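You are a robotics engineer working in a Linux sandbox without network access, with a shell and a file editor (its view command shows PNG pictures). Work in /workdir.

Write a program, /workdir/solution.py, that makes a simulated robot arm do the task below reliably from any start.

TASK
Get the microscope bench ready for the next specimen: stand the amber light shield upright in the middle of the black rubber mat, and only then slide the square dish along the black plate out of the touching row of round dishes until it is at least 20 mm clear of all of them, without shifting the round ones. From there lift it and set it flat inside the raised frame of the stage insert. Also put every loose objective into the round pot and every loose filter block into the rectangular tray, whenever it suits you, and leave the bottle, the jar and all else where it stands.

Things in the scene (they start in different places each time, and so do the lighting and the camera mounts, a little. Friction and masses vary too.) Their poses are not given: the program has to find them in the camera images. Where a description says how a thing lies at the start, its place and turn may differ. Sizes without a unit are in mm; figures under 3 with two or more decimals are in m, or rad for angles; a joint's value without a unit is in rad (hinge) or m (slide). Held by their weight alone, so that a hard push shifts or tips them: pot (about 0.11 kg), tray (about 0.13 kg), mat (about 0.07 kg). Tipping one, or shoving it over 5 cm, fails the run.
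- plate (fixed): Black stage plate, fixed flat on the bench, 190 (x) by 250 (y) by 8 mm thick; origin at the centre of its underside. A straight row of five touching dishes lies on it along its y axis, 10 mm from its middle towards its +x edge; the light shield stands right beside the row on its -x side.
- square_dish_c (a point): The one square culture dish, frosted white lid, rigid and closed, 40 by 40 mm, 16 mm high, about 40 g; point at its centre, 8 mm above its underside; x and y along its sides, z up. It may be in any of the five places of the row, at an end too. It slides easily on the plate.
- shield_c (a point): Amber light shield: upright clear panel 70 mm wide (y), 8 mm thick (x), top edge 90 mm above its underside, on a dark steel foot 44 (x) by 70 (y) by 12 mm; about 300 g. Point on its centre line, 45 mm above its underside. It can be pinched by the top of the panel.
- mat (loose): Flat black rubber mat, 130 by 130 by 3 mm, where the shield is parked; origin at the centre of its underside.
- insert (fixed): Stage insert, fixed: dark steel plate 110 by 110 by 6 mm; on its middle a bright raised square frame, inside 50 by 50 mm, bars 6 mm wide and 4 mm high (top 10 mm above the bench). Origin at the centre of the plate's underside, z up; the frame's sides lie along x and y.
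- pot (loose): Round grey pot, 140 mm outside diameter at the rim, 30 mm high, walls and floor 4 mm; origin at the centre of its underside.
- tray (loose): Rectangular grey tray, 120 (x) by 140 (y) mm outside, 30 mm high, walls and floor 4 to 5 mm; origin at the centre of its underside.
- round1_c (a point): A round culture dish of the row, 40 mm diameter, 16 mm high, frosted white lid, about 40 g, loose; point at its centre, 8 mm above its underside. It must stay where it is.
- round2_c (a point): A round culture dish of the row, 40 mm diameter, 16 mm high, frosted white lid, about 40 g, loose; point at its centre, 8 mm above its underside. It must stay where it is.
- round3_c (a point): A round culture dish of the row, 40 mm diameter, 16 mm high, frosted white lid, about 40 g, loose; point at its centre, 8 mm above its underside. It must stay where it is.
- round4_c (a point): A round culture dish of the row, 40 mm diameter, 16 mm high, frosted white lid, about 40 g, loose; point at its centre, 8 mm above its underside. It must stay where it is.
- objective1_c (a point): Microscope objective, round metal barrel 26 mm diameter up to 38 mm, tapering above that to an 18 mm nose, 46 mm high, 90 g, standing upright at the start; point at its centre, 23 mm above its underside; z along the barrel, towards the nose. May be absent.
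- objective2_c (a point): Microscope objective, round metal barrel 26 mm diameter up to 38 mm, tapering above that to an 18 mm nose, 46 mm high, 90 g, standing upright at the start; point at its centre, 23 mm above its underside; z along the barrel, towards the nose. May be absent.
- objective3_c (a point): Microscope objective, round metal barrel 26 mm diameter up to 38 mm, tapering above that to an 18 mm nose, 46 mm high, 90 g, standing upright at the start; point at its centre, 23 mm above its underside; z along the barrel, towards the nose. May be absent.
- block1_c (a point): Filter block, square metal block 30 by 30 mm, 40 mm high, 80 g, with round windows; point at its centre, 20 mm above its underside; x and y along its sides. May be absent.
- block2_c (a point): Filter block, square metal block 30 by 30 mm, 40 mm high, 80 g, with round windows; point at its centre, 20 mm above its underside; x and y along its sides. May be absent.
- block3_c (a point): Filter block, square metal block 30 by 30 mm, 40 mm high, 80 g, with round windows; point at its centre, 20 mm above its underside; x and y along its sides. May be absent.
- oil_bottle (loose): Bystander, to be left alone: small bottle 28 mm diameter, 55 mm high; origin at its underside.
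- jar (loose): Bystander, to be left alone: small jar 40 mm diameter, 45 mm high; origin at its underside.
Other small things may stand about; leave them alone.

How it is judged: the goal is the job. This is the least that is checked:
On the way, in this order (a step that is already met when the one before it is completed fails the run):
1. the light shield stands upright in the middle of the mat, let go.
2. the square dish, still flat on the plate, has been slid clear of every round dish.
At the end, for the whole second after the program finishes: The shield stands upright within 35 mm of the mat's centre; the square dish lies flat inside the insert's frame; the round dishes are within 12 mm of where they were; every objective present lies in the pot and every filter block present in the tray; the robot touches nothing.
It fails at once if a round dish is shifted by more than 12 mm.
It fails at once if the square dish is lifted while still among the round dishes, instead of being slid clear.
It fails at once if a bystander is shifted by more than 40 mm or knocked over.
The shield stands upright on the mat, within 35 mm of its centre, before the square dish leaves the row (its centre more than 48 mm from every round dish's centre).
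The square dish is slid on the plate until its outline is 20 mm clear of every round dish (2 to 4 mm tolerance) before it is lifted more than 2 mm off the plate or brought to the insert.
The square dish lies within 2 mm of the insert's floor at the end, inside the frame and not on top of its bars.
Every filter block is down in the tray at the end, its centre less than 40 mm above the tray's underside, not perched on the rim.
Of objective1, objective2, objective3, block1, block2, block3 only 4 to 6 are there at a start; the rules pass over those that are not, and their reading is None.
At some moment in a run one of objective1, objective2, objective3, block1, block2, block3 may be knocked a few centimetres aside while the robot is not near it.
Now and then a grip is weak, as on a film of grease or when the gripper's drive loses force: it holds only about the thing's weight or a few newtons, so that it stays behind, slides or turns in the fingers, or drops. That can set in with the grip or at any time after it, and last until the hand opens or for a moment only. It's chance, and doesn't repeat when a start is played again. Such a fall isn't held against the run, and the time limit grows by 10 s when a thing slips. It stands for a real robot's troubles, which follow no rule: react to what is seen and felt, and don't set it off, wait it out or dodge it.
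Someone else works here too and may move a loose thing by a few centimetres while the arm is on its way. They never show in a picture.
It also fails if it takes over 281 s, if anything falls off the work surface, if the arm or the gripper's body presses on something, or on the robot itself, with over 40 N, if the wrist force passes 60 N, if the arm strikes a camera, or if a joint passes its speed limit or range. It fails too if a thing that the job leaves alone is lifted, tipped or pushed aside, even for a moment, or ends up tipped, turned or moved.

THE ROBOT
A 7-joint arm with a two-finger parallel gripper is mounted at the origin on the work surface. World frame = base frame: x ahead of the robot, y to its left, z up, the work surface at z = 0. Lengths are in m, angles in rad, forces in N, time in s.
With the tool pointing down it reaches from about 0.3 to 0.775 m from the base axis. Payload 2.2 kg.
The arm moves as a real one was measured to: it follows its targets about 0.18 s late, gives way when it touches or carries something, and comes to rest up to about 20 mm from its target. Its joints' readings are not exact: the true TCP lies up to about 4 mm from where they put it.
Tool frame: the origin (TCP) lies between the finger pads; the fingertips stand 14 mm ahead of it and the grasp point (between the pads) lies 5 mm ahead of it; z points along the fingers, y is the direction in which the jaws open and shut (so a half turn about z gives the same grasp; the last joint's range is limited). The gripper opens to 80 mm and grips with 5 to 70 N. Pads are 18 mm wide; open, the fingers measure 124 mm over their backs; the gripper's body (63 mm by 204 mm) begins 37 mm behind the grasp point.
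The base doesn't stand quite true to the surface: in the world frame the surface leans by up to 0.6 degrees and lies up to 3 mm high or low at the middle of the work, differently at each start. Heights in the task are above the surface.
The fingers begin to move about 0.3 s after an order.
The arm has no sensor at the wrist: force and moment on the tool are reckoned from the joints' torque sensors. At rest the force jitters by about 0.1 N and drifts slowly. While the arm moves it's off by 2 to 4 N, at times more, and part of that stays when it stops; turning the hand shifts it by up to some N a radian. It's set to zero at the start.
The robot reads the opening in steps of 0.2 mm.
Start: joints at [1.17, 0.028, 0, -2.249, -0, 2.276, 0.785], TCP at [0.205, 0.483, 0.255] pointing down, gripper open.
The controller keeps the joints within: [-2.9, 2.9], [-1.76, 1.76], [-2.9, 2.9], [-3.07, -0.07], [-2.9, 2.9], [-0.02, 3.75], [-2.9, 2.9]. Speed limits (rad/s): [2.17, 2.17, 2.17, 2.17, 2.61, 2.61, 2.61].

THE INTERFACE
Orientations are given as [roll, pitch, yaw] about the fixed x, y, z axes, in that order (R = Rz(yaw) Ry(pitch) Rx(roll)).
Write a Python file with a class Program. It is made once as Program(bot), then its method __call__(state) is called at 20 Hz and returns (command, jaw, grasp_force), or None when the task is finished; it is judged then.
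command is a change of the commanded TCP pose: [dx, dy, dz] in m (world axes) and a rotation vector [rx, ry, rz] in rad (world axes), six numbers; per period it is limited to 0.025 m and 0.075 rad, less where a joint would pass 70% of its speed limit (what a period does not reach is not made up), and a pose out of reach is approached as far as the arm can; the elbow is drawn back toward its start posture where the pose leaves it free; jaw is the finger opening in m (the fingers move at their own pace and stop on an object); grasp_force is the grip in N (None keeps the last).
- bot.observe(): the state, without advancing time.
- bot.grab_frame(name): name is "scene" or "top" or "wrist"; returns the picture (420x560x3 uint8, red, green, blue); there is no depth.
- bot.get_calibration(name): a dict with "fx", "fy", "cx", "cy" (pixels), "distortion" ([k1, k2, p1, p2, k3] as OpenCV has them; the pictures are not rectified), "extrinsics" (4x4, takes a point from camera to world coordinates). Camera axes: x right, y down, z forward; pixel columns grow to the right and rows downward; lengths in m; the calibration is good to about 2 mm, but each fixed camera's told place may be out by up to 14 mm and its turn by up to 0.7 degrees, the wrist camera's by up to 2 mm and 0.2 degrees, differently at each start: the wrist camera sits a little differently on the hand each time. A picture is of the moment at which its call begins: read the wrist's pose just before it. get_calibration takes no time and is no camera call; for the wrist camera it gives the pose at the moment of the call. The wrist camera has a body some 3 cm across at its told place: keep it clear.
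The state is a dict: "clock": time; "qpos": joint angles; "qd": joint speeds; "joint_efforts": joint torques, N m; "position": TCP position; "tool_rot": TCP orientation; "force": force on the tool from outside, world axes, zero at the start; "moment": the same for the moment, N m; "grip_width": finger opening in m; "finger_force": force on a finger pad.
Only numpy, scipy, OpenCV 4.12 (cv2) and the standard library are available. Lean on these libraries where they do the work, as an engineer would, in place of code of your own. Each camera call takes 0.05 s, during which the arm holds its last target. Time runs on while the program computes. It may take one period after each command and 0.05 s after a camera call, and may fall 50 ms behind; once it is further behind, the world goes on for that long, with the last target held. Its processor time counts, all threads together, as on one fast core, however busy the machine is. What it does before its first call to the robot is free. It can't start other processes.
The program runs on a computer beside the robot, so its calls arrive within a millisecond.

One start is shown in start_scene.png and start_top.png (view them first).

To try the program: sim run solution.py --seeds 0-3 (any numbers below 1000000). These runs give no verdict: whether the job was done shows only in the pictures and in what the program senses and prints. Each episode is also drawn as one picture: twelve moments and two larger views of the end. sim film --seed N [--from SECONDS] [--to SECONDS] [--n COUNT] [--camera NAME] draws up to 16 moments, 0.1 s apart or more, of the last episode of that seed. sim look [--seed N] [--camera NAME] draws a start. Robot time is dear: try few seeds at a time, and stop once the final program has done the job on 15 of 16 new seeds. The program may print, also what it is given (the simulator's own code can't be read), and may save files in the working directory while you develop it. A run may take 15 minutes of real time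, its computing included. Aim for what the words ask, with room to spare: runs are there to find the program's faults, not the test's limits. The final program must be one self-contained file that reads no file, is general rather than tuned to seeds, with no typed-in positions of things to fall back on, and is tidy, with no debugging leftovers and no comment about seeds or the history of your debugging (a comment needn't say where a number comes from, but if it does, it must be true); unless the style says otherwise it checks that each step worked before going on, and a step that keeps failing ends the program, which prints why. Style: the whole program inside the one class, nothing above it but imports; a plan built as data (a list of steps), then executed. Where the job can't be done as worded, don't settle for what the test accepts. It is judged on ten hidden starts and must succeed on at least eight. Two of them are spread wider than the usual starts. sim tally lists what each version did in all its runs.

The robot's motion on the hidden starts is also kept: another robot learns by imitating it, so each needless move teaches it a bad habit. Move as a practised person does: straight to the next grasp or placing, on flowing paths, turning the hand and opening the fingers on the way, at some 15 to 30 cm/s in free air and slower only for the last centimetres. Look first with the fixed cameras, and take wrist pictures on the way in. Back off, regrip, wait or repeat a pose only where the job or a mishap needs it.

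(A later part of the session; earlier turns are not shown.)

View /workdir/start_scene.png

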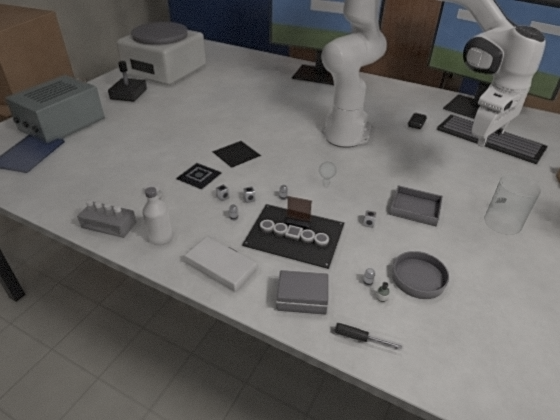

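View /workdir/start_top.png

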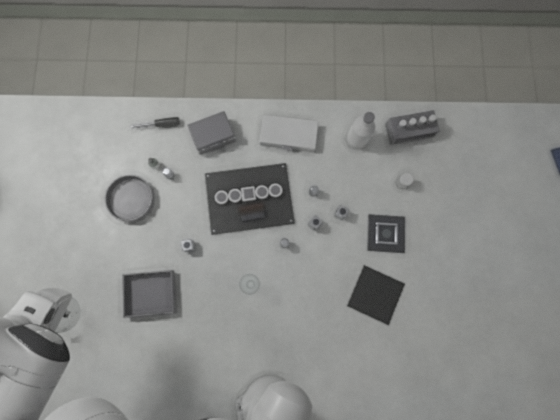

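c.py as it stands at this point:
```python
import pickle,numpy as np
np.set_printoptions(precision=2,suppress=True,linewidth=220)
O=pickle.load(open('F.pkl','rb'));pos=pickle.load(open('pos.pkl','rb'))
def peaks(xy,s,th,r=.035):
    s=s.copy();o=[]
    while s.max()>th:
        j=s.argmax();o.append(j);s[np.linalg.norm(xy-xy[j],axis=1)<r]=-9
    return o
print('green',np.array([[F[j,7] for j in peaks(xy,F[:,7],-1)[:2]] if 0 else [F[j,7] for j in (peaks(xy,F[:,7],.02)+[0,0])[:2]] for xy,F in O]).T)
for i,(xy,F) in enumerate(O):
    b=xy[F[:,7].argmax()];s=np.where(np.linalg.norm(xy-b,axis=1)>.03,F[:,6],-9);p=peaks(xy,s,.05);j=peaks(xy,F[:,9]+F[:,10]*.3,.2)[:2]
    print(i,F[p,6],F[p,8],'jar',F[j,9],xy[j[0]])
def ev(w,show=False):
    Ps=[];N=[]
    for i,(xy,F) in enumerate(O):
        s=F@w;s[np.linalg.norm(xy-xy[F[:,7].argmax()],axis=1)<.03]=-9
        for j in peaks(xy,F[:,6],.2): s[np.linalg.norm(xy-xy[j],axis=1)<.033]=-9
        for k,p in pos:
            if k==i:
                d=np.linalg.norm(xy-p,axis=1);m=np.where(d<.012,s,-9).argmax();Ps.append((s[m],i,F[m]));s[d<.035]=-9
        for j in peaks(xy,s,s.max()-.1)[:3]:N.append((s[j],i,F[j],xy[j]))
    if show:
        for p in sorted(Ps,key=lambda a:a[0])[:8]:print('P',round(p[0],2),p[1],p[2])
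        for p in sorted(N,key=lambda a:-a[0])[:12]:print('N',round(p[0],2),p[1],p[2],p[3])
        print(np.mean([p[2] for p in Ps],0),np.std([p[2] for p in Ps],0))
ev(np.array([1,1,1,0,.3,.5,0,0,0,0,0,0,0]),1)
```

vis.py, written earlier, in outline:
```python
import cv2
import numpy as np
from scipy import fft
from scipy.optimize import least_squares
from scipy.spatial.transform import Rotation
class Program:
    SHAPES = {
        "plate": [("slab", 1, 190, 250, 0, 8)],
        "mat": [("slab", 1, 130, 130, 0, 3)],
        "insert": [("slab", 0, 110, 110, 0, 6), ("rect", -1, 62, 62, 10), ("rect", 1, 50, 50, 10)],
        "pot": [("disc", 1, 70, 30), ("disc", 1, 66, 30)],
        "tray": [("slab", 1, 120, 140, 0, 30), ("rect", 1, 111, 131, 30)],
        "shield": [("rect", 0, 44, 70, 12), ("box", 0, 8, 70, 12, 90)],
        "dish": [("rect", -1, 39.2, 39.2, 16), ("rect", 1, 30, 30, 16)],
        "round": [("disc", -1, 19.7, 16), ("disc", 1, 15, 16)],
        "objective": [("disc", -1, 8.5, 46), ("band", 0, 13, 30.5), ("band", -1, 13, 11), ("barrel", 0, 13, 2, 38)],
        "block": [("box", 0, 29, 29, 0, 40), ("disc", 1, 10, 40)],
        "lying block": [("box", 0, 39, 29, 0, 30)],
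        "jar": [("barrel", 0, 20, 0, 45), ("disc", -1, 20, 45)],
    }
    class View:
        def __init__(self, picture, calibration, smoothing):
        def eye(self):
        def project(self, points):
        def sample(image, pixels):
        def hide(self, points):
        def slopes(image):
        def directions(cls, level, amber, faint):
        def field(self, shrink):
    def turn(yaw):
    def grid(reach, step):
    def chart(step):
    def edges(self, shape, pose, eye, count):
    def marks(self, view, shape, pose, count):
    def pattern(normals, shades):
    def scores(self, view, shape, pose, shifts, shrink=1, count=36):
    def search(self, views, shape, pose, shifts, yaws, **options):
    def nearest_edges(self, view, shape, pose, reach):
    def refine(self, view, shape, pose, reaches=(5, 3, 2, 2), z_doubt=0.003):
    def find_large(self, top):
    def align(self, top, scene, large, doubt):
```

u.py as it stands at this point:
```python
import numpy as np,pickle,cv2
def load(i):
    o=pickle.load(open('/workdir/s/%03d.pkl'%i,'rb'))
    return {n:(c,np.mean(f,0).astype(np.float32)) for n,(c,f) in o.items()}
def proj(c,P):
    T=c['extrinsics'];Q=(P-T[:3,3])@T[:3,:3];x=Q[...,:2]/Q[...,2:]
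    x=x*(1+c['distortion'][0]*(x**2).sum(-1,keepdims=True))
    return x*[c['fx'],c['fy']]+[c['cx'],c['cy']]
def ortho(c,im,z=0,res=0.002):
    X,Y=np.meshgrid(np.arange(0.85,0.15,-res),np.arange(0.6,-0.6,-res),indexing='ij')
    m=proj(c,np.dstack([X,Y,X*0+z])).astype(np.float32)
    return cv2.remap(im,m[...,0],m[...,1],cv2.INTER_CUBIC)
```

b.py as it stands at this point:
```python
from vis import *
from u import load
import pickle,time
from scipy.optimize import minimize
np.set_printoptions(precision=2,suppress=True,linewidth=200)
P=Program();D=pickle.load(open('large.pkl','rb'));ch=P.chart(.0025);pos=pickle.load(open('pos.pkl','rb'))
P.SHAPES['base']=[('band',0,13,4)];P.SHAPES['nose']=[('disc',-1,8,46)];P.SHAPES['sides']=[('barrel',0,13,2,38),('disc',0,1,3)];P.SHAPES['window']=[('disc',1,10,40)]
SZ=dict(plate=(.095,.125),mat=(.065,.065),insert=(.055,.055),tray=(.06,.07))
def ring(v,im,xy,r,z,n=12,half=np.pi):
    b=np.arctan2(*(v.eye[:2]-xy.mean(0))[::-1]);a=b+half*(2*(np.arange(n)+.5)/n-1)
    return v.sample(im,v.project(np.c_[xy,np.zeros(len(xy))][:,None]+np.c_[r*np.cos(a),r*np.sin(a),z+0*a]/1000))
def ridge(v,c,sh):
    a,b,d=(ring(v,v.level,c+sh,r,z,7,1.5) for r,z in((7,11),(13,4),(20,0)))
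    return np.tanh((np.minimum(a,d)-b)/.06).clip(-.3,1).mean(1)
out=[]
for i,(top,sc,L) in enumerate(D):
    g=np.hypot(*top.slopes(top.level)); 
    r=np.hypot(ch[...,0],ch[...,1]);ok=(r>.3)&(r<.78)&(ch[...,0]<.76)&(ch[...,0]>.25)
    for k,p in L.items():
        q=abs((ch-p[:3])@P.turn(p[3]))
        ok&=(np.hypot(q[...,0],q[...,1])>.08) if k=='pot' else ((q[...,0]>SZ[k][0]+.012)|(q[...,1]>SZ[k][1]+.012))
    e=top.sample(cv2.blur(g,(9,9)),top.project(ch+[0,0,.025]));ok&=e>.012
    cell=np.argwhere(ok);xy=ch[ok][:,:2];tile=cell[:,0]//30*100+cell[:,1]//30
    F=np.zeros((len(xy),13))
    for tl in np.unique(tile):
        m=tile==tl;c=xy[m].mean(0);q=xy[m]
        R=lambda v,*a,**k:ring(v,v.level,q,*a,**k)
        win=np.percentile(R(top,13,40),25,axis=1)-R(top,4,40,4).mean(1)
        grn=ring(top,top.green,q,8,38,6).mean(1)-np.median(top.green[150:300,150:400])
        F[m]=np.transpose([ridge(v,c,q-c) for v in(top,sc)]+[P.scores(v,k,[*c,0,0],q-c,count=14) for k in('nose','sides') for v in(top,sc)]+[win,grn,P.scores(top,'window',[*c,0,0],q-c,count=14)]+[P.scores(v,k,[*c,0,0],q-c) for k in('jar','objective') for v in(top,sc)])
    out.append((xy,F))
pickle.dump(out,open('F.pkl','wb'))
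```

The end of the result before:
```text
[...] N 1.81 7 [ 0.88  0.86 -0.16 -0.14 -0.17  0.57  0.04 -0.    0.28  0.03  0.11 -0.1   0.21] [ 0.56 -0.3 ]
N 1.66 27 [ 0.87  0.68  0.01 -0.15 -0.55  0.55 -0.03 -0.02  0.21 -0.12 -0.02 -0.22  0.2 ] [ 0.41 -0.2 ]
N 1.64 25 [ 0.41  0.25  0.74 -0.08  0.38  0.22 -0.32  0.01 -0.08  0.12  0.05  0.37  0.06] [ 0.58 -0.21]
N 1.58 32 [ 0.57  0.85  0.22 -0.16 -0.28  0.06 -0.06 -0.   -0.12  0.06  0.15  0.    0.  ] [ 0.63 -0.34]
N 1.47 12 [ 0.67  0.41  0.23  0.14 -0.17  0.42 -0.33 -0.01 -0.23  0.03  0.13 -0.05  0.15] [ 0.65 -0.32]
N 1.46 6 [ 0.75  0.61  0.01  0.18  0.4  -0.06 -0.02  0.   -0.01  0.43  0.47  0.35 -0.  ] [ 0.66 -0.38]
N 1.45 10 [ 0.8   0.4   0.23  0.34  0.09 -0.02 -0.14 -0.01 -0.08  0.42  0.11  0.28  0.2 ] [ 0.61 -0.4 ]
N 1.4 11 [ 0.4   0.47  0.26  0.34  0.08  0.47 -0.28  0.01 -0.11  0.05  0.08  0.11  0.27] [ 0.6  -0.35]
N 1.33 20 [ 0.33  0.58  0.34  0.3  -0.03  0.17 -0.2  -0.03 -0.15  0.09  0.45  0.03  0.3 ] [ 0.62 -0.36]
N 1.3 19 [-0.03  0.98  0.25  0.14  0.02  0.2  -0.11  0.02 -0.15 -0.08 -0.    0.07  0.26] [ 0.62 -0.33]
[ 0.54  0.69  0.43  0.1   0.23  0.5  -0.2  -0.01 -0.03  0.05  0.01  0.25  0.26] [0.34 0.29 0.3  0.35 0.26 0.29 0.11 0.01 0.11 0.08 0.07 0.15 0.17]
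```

```bash
cd /workdir; python3 - <<'E'
s=open('b.py').read()
s=s.replace("F=np.zeros((len(xy),13))","F=np.zeros((len(xy),15))").replace("for k in('jar','objective') for v in(top,sc)])","for k in('jar','objective') for v in(top,sc)]+[np.hstack([R(top,6,45,4),R(top,14,45,10)]).std(1),R(top,3,46,4).mean(1)-R(top,12,34).mean(1)])")
s=s.replace("np.percentile(R(top,13,40),25,axis=1)-R(top,4,40,4).mean(1)","np.percentile(R(top,13,40),15,axis=1)-R(top,5,40,5).max(1)").replace("r<.78)&(ch[...,0]<.76)","r<.88)&(ch[...,0]<.76)")
open('b.py','w').write(s)
E
OMP_NUM_THREADS=1 python3 b.py; cat > c.py <<'E'
import pickle,numpy as np
from scipy.optimize import minimize
np.set_printoptions(precision=2,suppress=True,linewidth=220)
O=pickle.load(open('F.pkl','rb'));C=pickle.load(open('cand.pkl','rb'))
lab="3,5,6;2,4;4,5,6;4,6,7;4,5;4,5;2,4;4,7;0,1,6;3,4;3,6;0,2,6;2,4;3,5,6;2,3,5;3,4,6;2,5;2,4;2,5;1,4,6;0,3;3,4,9;4;3,5,6;3,7;5,7;1,4,5;4,5;1,4,6;4,8;4,5,6;3,5;3,4,5;1,3,6;3,5;4,5,6;3,4;2,4;3,5;2,3".split(';')
pos=[(i,[c for c in C if c[0]==i][int(j)][1].copy()) for i,l in enumerate(lab) for j in l.split(',')]+[(24,np.array([.58,-.2])),(7,np.array([.56,-.3])),(27,np.array([.41,-.2])),(25,np.array([.58,-.21]))]
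def peaks(xy,s,th,r=.035):
    s=s.copy();o=[]
    while s.max()>th:
        j=s.argmax();o.append(j);s[np.linalg.norm(xy-xy[j],axis=1)<r]=-9
    return o
OK=[]
for i,(xy,F) in enumerate(O):
    g=peaks(xy,F[:,7]+.1*F[:,6].clip(-.3,0),-.05)[:2];ok=np.linalg.norm(xy-xy[g[0]],axis=1)>.03;p=peaks(xy,np.where(ok,F[:,6],-9),.1)
    for j in p: ok&=(np.linalg.norm(xy-xy[j],axis=1)>.035)|(F[j,6]<.24)
    s=np.where(ok,F[:,9]-4*F[:,13],-9);j=peaks(xy,s,0)[:2];ok&=np.linalg.norm(xy-xy[j[0]],axis=1)>.04;OK.append(ok)
    print(i,'green',F[g,7],xy[g[0]],'blk',F[p,6][:5],'jar',s[j],xy[j[0]])
use=[0,1,2,3,4,5,11,12,14]
def ev(w,show=False):
    Ps=[];N=[]
    for i,(xy,F) in enumerate(O):
        F=F[:,use].copy();F[:,-1]=np.tanh(F[:,-1]/.1);s=np.where(OK[i],F@w,-9)
        for k,p in pos:
            if k==i:
                d=np.linalg.norm(xy-p,axis=1);m=np.where(d<.018,s,-9).argmax();Ps.append((s[m],i,F[m],xy[m]));s[np.linalg.norm(xy-xy[m],axis=1)<.038]=-9
        for j in peaks(xy,s,s.max()-1)[:4]:N.append((s[j],i,F[j],xy[j]))
    if show:
        for p in sorted(Ps,key=lambda a:a[0])[:8]:print('P',round(p[0],2),*p[1:])
        for p in sorted(N,key=lambda a:-a[0])[:10]:print('N',round(p[0],2),*p[1:])
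    return np.array([p[2] for p in Ps]),np.array([p[2] for p in N])
w=np.array([1,1,1,0,.3,.5,0,0,0]);A=[]
for it in range(4):
    p,n=ev(w,it==0);A.append(n);n=np.vstack(A)
    x=minimize(lambda x:np.logaddexp(0,-(p@x[1:]+x[0])).mean()*100+np.logaddexp(0,n@x[1:]+x[0]).mean()*160+.05*x[1:]@x[1:],np.zeros(10)).x;w=x[1:]/4;print(x/4)
ev(w,1)
E
python3 c.py
```

```text
0 green [0.08 0.02] [0.66 0.38] blk [0.57 0.57 0.53] jar [0.55 0.48] [ 0.62 -0.39]
1 green [0.1  0.05] [0.61 0.34] blk [0.5  0.41] jar [0.34 0.32] [0.54 0.15]
2 green [0.06 0.01] [0.65 0.39] blk [0.64 0.62 0.51] jar [0.44 0.41] [ 0.68 -0.35]
3 green [0.05 0.02] [0.64 0.41] blk [0.48 0.37 0.34 0.14 0.13] jar [0.61 0.32] [ 0.66 -0.37]
4 green [0.17 0.02] [0.68 0.31] blk [0.66 0.56 0.52] jar [0.44 0.35] [ 0.67 -0.36]
5 green [0.05 0.01] [0.67 0.34] blk [0.55 0.55 0.51] jar [0.52 0.36] [ 0.65 -0.38]
6 green [0.08 0.02] [0.66 0.34] blk [0.44 0.4 ] jar [0.47 0.32] [ 0.66 -0.38]
7 green [0.07 0.01] [0.64 0.39] blk [0.6  0.56 0.52 0.21 0.16] jar [0.36 0.32] [ 0.73 -0.3 ]
8 green [0.06 0.01] [0.62 0.36] blk [0.67 0.65 0.58 0.11] jar [0.4  0.36] [0.32 0.06]
9 green [0.05 0.01] [0.62 0.38] blk [0.56 0.52 0.5 ] jar [0.51 0.5 ] [ 0.61 -0.4 ]
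10 green [0.05 0.02] [0.64 0.36] blk [0.5  0.45 0.44] jar [0.51 0.35] [ 0.62 -0.4 ]
11 green [0.11 0.02] [0.61 0.41] blk [0.55 0.53 0.47 0.1 ] jar [0.44 0.32] [ 0.59 -0.35]
12 green [0.08 0.01] [0.64 0.34] blk [0.67 0.48 0.12] jar [0.36 0.36] [0.3  0.07]
13 green [0.06 0.01] [0.64 0.39] blk [0.42 0.39 0.33] jar [0.53 0.31] [ 0.65 -0.34]
14 green [0.06 0.01] [0.6  0.38] blk [0.41 0.37] jar [0.45 0.35] [ 0.57 -0.27]
15 green [0.04 0.01] [0.61 0.4 ] blk [0.4  0.37 0.28] jar [0.36 0.36] [ 0.75 -0.12]
16 green [0.08 0.01] [0.66 0.35] blk [0.53 0.47 0.14] jar [0.41 0.39] [ 0.58 -0.34]
17 green [0.06 0.03] [0.66 0.36] blk [0.46 0.39 0.11] jar [0.35 0.35] [ 0.59 -0.41]
18 green [0.06 0.01] [0.59 0.37] blk [0.55 0.51 0.12] jar [0.53 0.36] [ 0.62 -0.37]
19 green [0.09 0.03] [0.65 0.36] blk [0.49 0.48 0.39 0.11 0.1 ] jar [0.34 0.33] [0.49 0.24]
20 green [0.05 0.01] [0.59 0.42] blk [0.48 0.33] jar [0.44 0.36] [ 0.62 -0.37]
21 green [0.06 0.01] [0.66 0.4 ] blk [0.34 0.31] jar [0.39 0.38] [ 0.49 -0.39]
22 green [0.05 0.01] [0.61 0.34] blk [0.53 0.48 0.39] jar [0.53 0.48] [ 0.63 -0.42]
23 green [0.09 0.02] [0.64 0.35] blk [0.54 0.48 0.46 0.13 0.1 ] jar [0.43 0.41] [0.39 0.38]
24 green [0.08 0.02] [0.6  0.41] blk [0.52 0.48 0.45 0.11 0.11] jar [0.58 0.41] [ 0.64 -0.38]
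25 green [0.08 0.03] [0.63 0.4 ] blk [0.38 0.37 0.29 0.11] jar [0.48 0.47] [ 0.51 -0.06]
26 green [0.07 0.02] [0.65 0.37] blk [0.42 0.38] jar [0.47 0.35] [ 0.62 -0.37]
27 green [0.07 0.01] [0.6  0.32] blk [0.47 0.45 0.43] jar [0.46 0.35] [ 0.48 -0.31]
28 green [0.06 0.01] [0.63 0.42] blk [0.47 0.16] jar [0.44 0.29] [ 0.53 -0.16]
29 green [0.09 0.03] [0.65 0.37] blk [0.54 0.44 0.34 0.13 0.13] jar [0.58 0.38] [ 0.68 -0.37]
30 green [0.04 0.02] [0.61 0.48] blk [0.47 0.47 0.44 0.12] jar [0.37 0.37] [0.31 0.05]
31 green [0.07 0.01] [0.64 0.31] blk [0.49 0.49 0.46] jar [0.49 0.31] [ 0.64 -0.43]
32 green [0.07 0.01] [0.65 0.38] blk [0.56 0.56 0.1 ] jar [0.38 0.37] [ 0.65 -0.39]
33 green [0.06 0.  ] [0.67 0.3 ] blk [0.52 0.47 0.39 0.12] jar [0.51 0.31] [ 0.67 -0.41]
34 green [0.05 0.01] [0.62 0.33] blk [0.42 0.38 0.28] jar [0.3  0.29] [ 0.75 -0.3 ]
35 green [0.07 0.  ] [0.65 0.37] blk [0.39 0.37 0.31] jar [0.41 0.38] [0.53 0.09]
36 green [0.06 0.02] [0.6  0.36] blk [0.43 0.42] jar [0.38 0.34] [0.76 0.1 ]
37 green [0.07 0.01] [0.66 0.41] blk [0.56 0.54 0.21] jar [0.57 0.41] [ 0.67 -0.38]
38 green [0.06 0.02] [0.58 0.39] blk [0.48 0.46 0.44] jar [0.31 0.3 ] [ 0.4  -0.34]
39 green [0.08 0.02] [0.69 0.42] blk [0.52 0.39 0.13] jar [0.44 0.44] [ 0.53 -0.34]
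P 1.29 3 [ 0.86  0.54 -0.11 -0.21 -0.52  0.32 -0.24  0.16 -0.2 ] [ 0.7  -0.13]
P 1.49 2 [ 0.56  0.98 -0.06 -0.14 -0.06  0.07  0.02  0.02 -0.32] [ 0.59 -0.13]
P 1.55 11 [ 0.67  0.61 -0.16 -0.03  0.39  0.66  0.22  0.27 -0.68] [ 0.51 -0.36]
P 1.56 2 [ 0.89  0.24  0.11 -0.18  0.53  0.32  0.31  0.01  0.35] [ 0.41 -0.13]
P 1.64 14 [0.75 0.2  0.62 0.03 0.11 0.08 0.26 0.07 1.  ] [ 0.61 -0.26]
P 1.66 27 [ 0.87  0.68  0.01 -0.15 -0.55  0.55 -0.22  0.2   0.11] [ 0.41 -0.2 ]
P 1.67 36 [ 0.75  0.41  0.46 -0.21 -0.29  0.27  0.1   0.13  0.82] [ 0.43 -0.14]
P 1.68 25 [ 0.58  0.14  0.73 -0.17  0.11  0.4   0.2   0.13  0.96] [ 0.52 -0.1 ]
N 1.59 24 [0.91 0.38 0.03 0.2  0.02 0.53 0.14 0.22 0.69] [ 0.76 -0.36]
N 1.58 32 [ 0.57  0.85  0.22 -0.16 -0.28  0.06  0.    0.    0.67] [ 0.63 -0.34]
N 1.47 12 [ 0.67  0.41  0.23  0.14 -0.17  0.42 -0.05  0.15  0.99] [ 0.65 -0.32]
N 1.4 3 [ 0.82  0.43  0.2  -0.01 -0.07 -0.06  0.12  0.02  0.5 ] [ 0.76 -0.38]
N 1.38 15 [ 0.29  0.47  0.48  0.24 -0.05  0.33  0.2   0.21  0.98] [ 0.75 -0.37]
N 1.34 38 [ 0.8   0.17  0.14 -0.17  0.15  0.35  0.1  -0.02  0.48] [0.76 0.27]
N 1.31 14 [ 0.69  0.41  0.19 -0.07  0.01  0.05  0.16  0.03  0.98] [ 0.76 -0.36]
N 1.31 25 [ 0.66  0.23  0.26 -0.09  0.    0.3   0.18  0.13  0.66] [ 0.75 -0.31]
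N 1.3 19 [-0.03  0.98  0.25  0.14  0.02  0.2   0.07  0.26  0.65] [ 0.62 -0.33]
N 1.29 23 [ 0.19  0.86  0.28  0.35 -0.05 -0.04  0.14  0.19  0.44] [ 0.62 -0.37]
[-2.59  1.59  1.6   1.44 -0.57  0.53  1.42  0.38  0.66 -0.26]
[-2.62  1.48  1.6   1.33 -0.63  0.6   1.56  0.33  0.74 -0.24]
[-2.65  1.43  1.61  1.23 -0.63  0.67  1.6   0.35  0.64 -0.13]
[-2.68  1.34  1.58  1.11 -0.66  0.7   1.71  0.32  0.64 -0.  ]
P 2.4 3 [ 0.58  0.56 -0.04 -0.2  -0.23  0.44 -0.11  0.14  0.14] [ 0.7  -0.13]
P 2.55 2 [ 0.31  0.99 -0.04 -0.14 -0.07  0.3  -0.03  0.1   0.08] [ 0.59 -0.13]
P 2.69 14 [ 0.41 -0.14  0.86  0.12  0.45  0.5   0.42  0.3   1.  ] [ 0.61 -0.26]
P 2.83 36 [ 0.85  0.44  0.27 -0.18 -0.38  0.44 -0.05  0.18  0.78] [ 0.43 -0.14]
P 2.9 2 [-0.1   0.9   0.28 -0.14  0.17  0.55  0.21  0.15  0.68] [ 0.4  -0.13]
P 3.0 25 [ 0.33  0.51  0.55 -0.17  0.08  0.48  0.14  0.16  0.95] [ 0.52 -0.1 ]
P 3.06 14 [ 0.86  0.54  0.14 -0.16  0.19  0.33  0.14  0.08  0.66] [0.38 0.17]
P 3.06 27 [ 0.57  0.96 -0.05 -0.15 -0.38  0.54 -0.19  0.19  0.03] [ 0.4 -0.2]
N 2.83 24 [0.91 0.38 0.03 0.2  0.02 0.53 0.14 0.22 0.69] [ 0.76 -0.36]
N 2.5 32 [ 0.43  0.83  0.23 -0.17 -0.24  0.22  0.03  0.05  0.61] [ 0.63 -0.34]
N 2.38 12 [ 0.67  0.41  0.23  0.14 -0.17  0.42 -0.05  0.15  0.99] [ 0.65 -0.32]
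N 2.34 38 [ 0.8   0.17  0.14 -0.17  0.15  0.35  0.1  -0.02  0.48] [0.76 0.27]
N 2.26 16 [ 0.44  0.16  0.3  -0.09  0.17  0.49  0.11  0.08  0.25] [0.75 0.26]
N 2.25 25 [ 0.66  0.23  0.26 -0.09  0.    0.3   0.18  0.13  0.66] [ 0.75 -0.31]
N 2.23 19 [-0.03  0.98  0.25  0.14  0.02  0.2   0.07  0.26  0.65] [ 0.62 -0.33]
N 2.22 38 [ 0.05  0.38  0.48 -0.13  0.13  0.4   0.22  0.15  1.  ] [ 0.76 -0.37]
N 2.2 15 [ 0.29  0.47  0.48  0.24 -0.05  0.33  0.2   0.21  0.98] [ 0.75 -0.37]
N 2.19 14 [-0.27  0.73  0.36  0.11  0.06  0.47  0.11  0.31  0.97] [0.58 0.4 ]
```

```bash
cd /workdir; python3 - <<'E'
s=open('b.py').read()
s=s.replace("F=np.zeros((len(xy),15))","F=np.zeros((len(xy),21))").replace("-R(top,12,34).mean(1)])","-R(top,12,34).mean(1)]+extra(top,sc,c,q))")
s=s.replace("out=[]\n","""P.SHAPES['nose0']=[('disc',0,8.5,46)];P.SHAPES['obj0']=[('disc',0,9,46),('barrel',0,13,2,38),('band',0,13,10),('band',0,13,0)];P.SHAPES['waist']=[('disc',0,13,30)]
def side(v,q):
    b=np.arctan2(*(v.eye[:2]-q.mean(0))[::-1]);u=np.array([-np.sin(b),np.cos(b),0]);o=[]
    for s in(1,-1):
        I=[v.sample(v.level,v.project(np.c_[q,0*q[:,0]][:,None]+s*r*u+np.outer([.012,.02,.028,.036],[0,0,1]))) for r in(.010,.018)]
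        o.append(np.tanh((I[1]-I[0])/.06).mean(1))
    return o
def extra(top,sc,c,q):
    o=side(sc,q)
    return [np.min(o,0),np.min(np.abs(o),0),P.scores(sc,'nose0',[*c,0,0],q-c,count=14),P.scores(top,'waist',[*c,0,0],q-c,count=14),P.scores(top,'obj0',[*c,0,0],q-c),P.scores(sc,'obj0',[*c,0,0],q-c)]
out=[]
""").replace(">.08) if",">.087) if").replace("+.012)","+.017)")
open('b.py','w').write(s)
s=open('c.py').read()
s=s.replace("use=[0,1,2,3,4,5,11,12,14]","import sys;use=eval(sys.argv[1])").replace("F[:,-1]=np.tanh(F[:,-1]/.1);","").replace("np.zeros(10)","np.zeros(len(use)+1)").replace("w=np.array([1,1,1,0,.3,.5,0,0,0])","w=np.ones(len(use))*.5").replace("ev(w,it==0)","ev(w)")
s=s.replace("OK.append(ok)","OK.append(ok&(xy[:,0]<.74)&(np.hypot(*xy.T)<.775))").replace("    print(i,'green'","    0 and print(i,'green'").replace("print(x/4)\n","\nprint(x/4)\n")
open('c.py','w').write(s)
E
OMP_NUM_THREADS=1 python3 b.py; python3 c.py "[0,1,2,5,15,16,17,18,19,20]"; python3 c.py "[0,1,2,15,20]";python3 c.py "[0,1,2,5,15]"
```

```text
[-2.19  0.85  1.15  0.93  0.74  0.26 -0.29  0.75  0.96  0.61  1.29]
P 1.74 38 [ 0.27 -0.21  0.32  0.18  0.61  0.61  0.38  0.41  0.26  0.39] [ 0.53 -0.3 ]
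P 2.15 14 [ 0.34 -0.15  0.64  0.39  0.18  0.18  0.04  0.45  0.35  0.38] [ 0.61 -0.26]
P 2.6 2 [ 0.31  0.99 -0.04  0.3   0.38  0.38  0.19  0.31  0.2   0.36] [ 0.59 -0.13]
P 2.64 36 [ 0.85  0.44  0.27  0.44 -0.04  0.04  0.37  0.2  -0.04  0.31] [ 0.43 -0.14]
P 2.68 3 [0.03 0.99 0.01 0.42 0.53 0.53 0.45 0.17 0.16 0.49] [ 0.7  -0.13]
P 2.74 27 [ 0.56  0.97  0.08  0.53 -0.45  0.45  0.21  0.05  0.19  0.48] [0.65 0.25]
P 2.82 23 [0.85 0.24 0.87 0.29 0.31 0.31 0.12 0.27 0.33 0.19] [ 0.42 -0.04]
P 2.89 17 [ 0.49  0.97 -0.09  0.49  0.96  0.96  0.13  0.31  0.37  0.37] [ 0.52 -0.24]
N 1.86 12 [ 0.77  0.21  0.29  0.52  0.42  0.42  0.16 -0.16 -0.01  0.28] [ 0.66 -0.33]
N 1.83 1 [0.34 0.52 0.22 0.09 0.76 0.76 0.27 0.07 0.15 0.25] [ 0.63 -0.4 ]
N 1.76 20 [ 0.38 -0.3   0.38  0.45  0.85  0.85  0.16  0.37  0.41  0.31] [0.31 0.07]
N 1.73 23 [ 0.19  0.86  0.28 -0.04 -0.86  0.29  0.27  0.17  0.05  0.21] [ 0.62 -0.37]
N 1.7 14 [ 0.49 -0.3   0.38  0.33  0.58  0.58  0.16  0.34  0.43  0.27] [0.3  0.07]
N 1.67 19 [ 0.73 -0.3   0.21  0.49  0.5   0.5   0.26  0.18 -0.08  0.41] [ 0.64 -0.31]
N 1.64 2 [ 0.44 -0.3   0.35  0.36  0.74  0.74  0.15  0.38  0.38  0.25] [0.31 0.06]
N 1.62 13 [ 0.23 -0.3   0.37  0.38  0.75  0.75  0.15  0.45  0.42  0.28] [0.31 0.07]
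N 1.62 11 [-0.1  -0.3   0.14  0.71  0.92  0.92  0.73  0.18  0.02  0.52] [0.48 0.06]
N 1.61 8 [ 0.44  0.31  0.23  0.17  0.34  0.34  0.24  0.17 -0.04  0.18] [ 0.68 -0.37]
[-2.09  0.96  1.15  1.4   0.36  2.09]
P 1.5 38 [ 0.27 -0.21  0.32  0.61  0.39] [ 0.53 -0.3 ]
P 1.9 14 [ 0.34 -0.15  0.64  0.18  0.38] [ 0.61 -0.26]
P 2.35 36 [ 0.85  0.44  0.27 -0.04  0.31] [ 0.43 -0.14]
P 2.41 2 [ 0.56  0.98 -0.06  0.61  0.29] [ 0.59 -0.13]
P 2.43 11 [0.05 0.84 0.03 0.99 0.48] [ 0.5  -0.36]
P 2.56 37 [ 0.77  0.99  0.13 -0.06  0.25] [ 0.49 -0.32]
P 2.57 2 [-0.1   0.9   0.28  0.78  0.46] [ 0.4  -0.13]
P 2.58 3 [ 0.34  0.92 -0.07  0.93  0.45] [ 0.7  -0.13]
N 2.11 12 [0.77 0.21 0.29 0.42 0.28] [ 0.66 -0.33]
N 2.05 1 [0.34 0.52 0.22 0.76 0.25] [ 0.63 -0.4 ]
N 1.96 19 [ 0.68 -0.13  0.19  0.95  0.41] [ 0.64 -0.31]
N 1.8 8 [0.67 0.27 0.17 0.47 0.21] [ 0.68 -0.37]
N 1.69 23 [ 0.19  0.86  0.28 -0.86  0.21] [ 0.62 -0.37]
N 1.68 14 [ 0.08  1.   -0.08  0.73  0.15] [ 0.65 -0.38]
N 1.62 15 [-0.16  0.89  0.07  0.88  0.15] [ 0.64 -0.37]
N 1.52 27 [ 0.33  0.78  0.22 -0.07  0.01] [ 0.6  -0.42]
N 1.51 20 [ 0.38 -0.3   0.38  0.85  0.31] [0.31 0.07]
N 1.43 14 [ 0.49 -0.3   0.38  0.58  0.27] [0.3  0.07]
[-2.06  1.05  1.32  1.46  1.3   0.42]
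P 0.96 38 [ 0.27 -0.21  0.32  0.18  0.61] [ 0.53 -0.3 ]
P 1.66 14 [ 0.34 -0.15  0.64  0.39  0.18] [ 0.61 -0.26]
P 2.13 2 [ 0.56  0.98 -0.06  0.07  0.61] [ 0.59 -0.13]
P 2.32 3 [ 0.34  0.92 -0.07  0.36  0.93] [ 0.7  -0.13]
P 2.42 36 [ 0.85  0.44  0.27  0.44 -0.04] [ 0.43 -0.14]
P 2.46 14 [0.86 0.54 0.14 0.33 0.51] [0.38 0.17]
P 2.47 37 [ 0.43  0.84  0.35  0.32 -0.03] [ 0.49 -0.32]
P 2.48 27 [ 0.56  0.97  0.08  0.53 -0.45] [0.65 0.25]
N 2.35 12 [0.77 0.21 0.29 0.52 0.42] [ 0.66 -0.33]
N 1.86 8 [0.7  0.19 0.08 0.35 0.7 ] [ 0.68 -0.37]
N 1.85 19 [ 0.68 -0.13  0.19  0.49  0.95] [ 0.64 -0.31]
N 1.81 1 [0.34 0.52 0.22 0.09 0.76] [ 0.63 -0.4 ]
N 1.58 7 [0.31 0.4  0.08 0.24 0.71] [ 0.53 -0.33]
N 1.51 30 [-0.07  0.85  0.19  0.18 -0.11] [ 0.64 -0.39]
N 1.5 20 [ 0.38 -0.3   0.38  0.45  0.85] [0.31 0.07]
N 1.45 7 [ 0.02  0.99  0.16 -0.06 -0.05] [0.32 0.12]
N 1.44 38 [0.01 0.9  0.13 0.02 0.05] [0.55 0.22]
N 1.41 14 [ 0.02  0.99 -0.09 -0.03  0.63] [ 0.65 -0.38]
```

```bash
cd /workdir; cat > j.py <<'E'
from vis import *
from u import load
import pickle
np.set_printoptions(precision=2,suppress=True,linewidth=200)
P=Program();D=pickle.load(open('large.pkl','rb'));O=pickle.load(open('F.pkl','rb'))
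P.SHAPES['lid']=[('disc',0,20,45)];P.SHAPES['jar0']=[('disc',0,20,45),('barrel',0,20,0,45),('band',0,20,0)];P.SHAPES['bulb']=[('disc',0,27,70)]
T=[]
for i,((top,sc,L),(xy,F)) in enumerate(zip(D,O)):
    tile=(xy[:,0]//.075)*100+xy[:,1]//.075;S=np.zeros((len(xy),3))
    for tl in np.unique(tile):
        m=tile==tl;c=xy[m].mean(0);S[m]=np.transpose([P.scores(top,'lid',[*c,0,0],xy[m]-c),P.scores(sc,'jar0',[*c,0,0],xy[m]-c),P.scores(top,'bulb',[*c,0,0],xy[m]-c)])
    s=S[:,0]+.5*S[:,1]+np.minimum(F[:,9],0)*0+.5*F[:,9]-10*F[:,13];j=s.argmax();s2=np.where(np.linalg.norm(xy-xy[j],axis=1)>.04,s,-9);k=s2.argmax()
    b=S[:,2]-10*F[:,13]
    print(i,xy[j],round(s[j],2),S[j],F[j,[9,13]],'|',xy[k],round(s2[k],2),'bulb',xy[b.argmax()],round(b.max(),2))
E
python3 j.py
```

```text
0 [ 0.62 -0.39] 1.02 [0.7  0.31 0.21] [0.54 0.01] | [0.75 0.02] 0.44 bulb [0.75 0.01] 0.23
1 [ 0.62 -0.4 ] 0.49 [0.32 0.36 0.11] [0.28 0.01] | [0.55 0.15] 0.44 bulb [0.32 0.05] 0.26
2 [ 0.68 -0.35] 0.59 [ 0.52 -0.04  0.09] [0.48 0.01] | [0.31 0.06] 0.44 bulb [0.31 0.06] 0.25
3 [ 0.66 -0.37] 1.02 [0.74 0.11 0.17] [0.61 0.01] | [0.3  0.06] 0.42 bulb [0.3  0.05] 0.27
4 [ 0.67 -0.36] 0.73 [0.53 0.14 0.16] [0.46 0.01] | [0.26 0.68] 0.33 bulb [ 0.7  -0.39] 0.16
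5 [ 0.65 -0.38] 1.0 [0.68 0.29 0.23] [0.57 0.01] | [ 0.76 -0.27] 0.42 bulb [ 0.76 -0.27] 0.19
6 [ 0.66 -0.38] 0.94 [0.52 0.47 0.17] [0.47 0.  ] | [0.32 0.06] 0.33 bulb [0.32 0.06] 0.19
7 [ 0.61 -0.35] 0.58 [0.45 0.06 0.23] [0.3  0.01] | [ 0.72 -0.29] 0.39 bulb [0.3  0.06] 0.3
8 [ 0.67 -0.37] 0.61 [0.32 0.31 0.18] [0.39 0.01] | [0.32 0.06] 0.53 bulb [0.32 0.06] 0.38
9 [ 0.61 -0.4 ] 0.92 [0.63 0.12 0.24] [0.53 0.  ] | [0.26 0.66] 0.46 bulb [ 0.74 -0.06] 0.22
10 [ 0.62 -0.4 ] 1.06 [0.71 0.44 0.38] [0.52 0.01] | [ 0.73 -0.12] 0.35 bulb [ 0.62 -0.4 ] 0.25
11 [ 0.59 -0.35] 0.77 [0.46 0.35 0.16] [0.47 0.01] | [0.75 0.06] 0.44 bulb [0.31 0.06] 0.17
12 [ 0.65 -0.34] 0.72 [0.47 0.4  0.22] [0.32 0.01] | [0.3  0.07] 0.47 bulb [0.3  0.07] 0.25
13 [ 0.65 -0.34] 0.94 [0.69 0.16 0.27] [0.55 0.01] | [0.31 0.07] 0.39 bulb [0.31 0.07] 0.29
14 [ 0.65 -0.36] 0.4 [ 0.37 -0.06  0.17] [0.27 0.01] | [0.3  0.07] 0.37 bulb [0.3  0.07] 0.31
15 [ 0.65 -0.36] 0.65 [0.49 0.27 0.19] [0.4  0.02] | [0.31 0.06] 0.42 bulb [0.31 0.06] 0.24
16 [ 0.58 -0.34] 1.0 [0.58 0.62 0.18] [0.45 0.01] | [0.31 0.07] 0.49 bulb [0.31 0.07] 0.27
17 [ 0.6  -0.41] 0.55 [0.45 0.02 0.22] [0.39 0.01] | [0.31 0.06] 0.35 bulb [0.31 0.06] 0.23
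18 [ 0.62 -0.37] 1.02 [0.61 0.48 0.13] [0.54 0.01] | [0.71 0.24] 0.31 bulb [0.26 0.6 ] 0.15
19 [ 0.63 -0.32] 0.65 [0.39 0.4  0.19] [0.29 0.01] | [0.31 0.07] 0.43 bulb [0.31 0.07] 0.28
20 [ 0.62 -0.37] 0.78 [0.43 0.39 0.18] [0.44 0.01] | [0.31 0.07] 0.48 bulb [0.31 0.07] 0.33
21 [ 0.68 -0.52] 0.68 [0.38 0.5  0.05] [0.35 0.01] | [0.25 0.64] 0.32 bulb [ 0.74 -0.3 ] 0.15
22 [ 0.63 -0.42] 0.8 [0.54 0.18 0.2 ] [0.57 0.01] | [0.31 0.05] 0.38 bulb [0.31 0.05] 0.31
23 [ 0.61 -0.37] 0.75 [0.48 0.36 0.18] [0.29 0.01] | [0.3  0.05] 0.5 bulb [0.3  0.05] 0.25
24 [ 0.64 -0.38] 0.9 [0.7  0.09 0.13] [0.62 0.02] | [0.3  0.07] 0.43 bulb [0.3  0.07] 0.27
25 [ 0.76 -0.31] 0.73 [0.65 0.07 0.2 ] [0.56 0.02] | [ 0.51 -0.06] 0.39 bulb [0.31 0.06] 0.23
26 [ 0.62 -0.37] 0.9 [0.54 0.36 0.14] [0.49 0.01] | [0.31 0.07] 0.35 bulb [0.31 0.07] 0.15
27 [ 0.6  -0.43] 0.46 [0.29 0.14 0.15] [0.29 0.01] | [0.31 0.04] 0.39 bulb [0.31 0.04] 0.26
28 [ 0.62 -0.37] 0.5 [0.35 0.27 0.15] [0.22 0.01] | [0.26 0.6 ] 0.37 bulb [0.31 0.06] 0.23
29 [ 0.68 -0.37] 0.83 [0.56 0.05 0.13] [0.6  0.01] | [0.32 0.05] 0.39 bulb [0.32 0.05] 0.31
30 [ 0.65 -0.39] 0.58 [0.28 0.56 0.17] [0.19 0.01] | [0.31 0.05] 0.47 bulb [0.31 0.05] 0.35
31 [ 0.64 -0.43] 0.82 [0.55 0.21 0.11] [0.52 0.01] | [0.75 0.03] 0.39 bulb [0.31 0.04] 0.18
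32 [ 0.66 -0.39] 0.73 [0.5  0.25 0.09] [0.4  0.01] | [0.31 0.07] 0.41 bulb [0.31 0.07] 0.33
33 [ 0.67 -0.41] 1.09 [0.71 0.39 0.32] [0.51 0.01] | [ 0.73 -0.23] 0.49 bulb [ 0.73 -0.23] 0.28
34 [ 0.64 -0.41] 0.49 [0.39 0.07 0.17] [0.29 0.01] | [0.32 0.06] 0.37 bulb [0.32 0.06] 0.23
35 [ 0.62 -0.37] 0.6 [0.41 0.2  0.12] [0.41 0.01] | [0.54 0.1 ] 0.29 bulb [ 0.4 -0.4] 0.18
36 [0.75 0.04] 0.46 [0.3  0.09 0.23] [0.31 0.  ] | [ 0.62 -0.34] 0.46 bulb [0.31 0.07] 0.32
37 [ 0.67 -0.38] 0.96 [0.66 0.16 0.14] [0.61 0.01] | [0.25 0.62] 0.53 bulb [0.73 0.23] 0.23
38 [0.31 0.06] 0.37 [0.26 0.11 0.36] [0.34 0.01] | [ 0.49 -0.31] 0.3 bulb [ 0.67 -0.23] 0.27
39 [ 0.63 -0.46] 0.83 [0.58 0.34 0.2 ] [0.43 0.01] | [0.32 0.05] 0.56 bulb [0.32 0.05] 0.37
```

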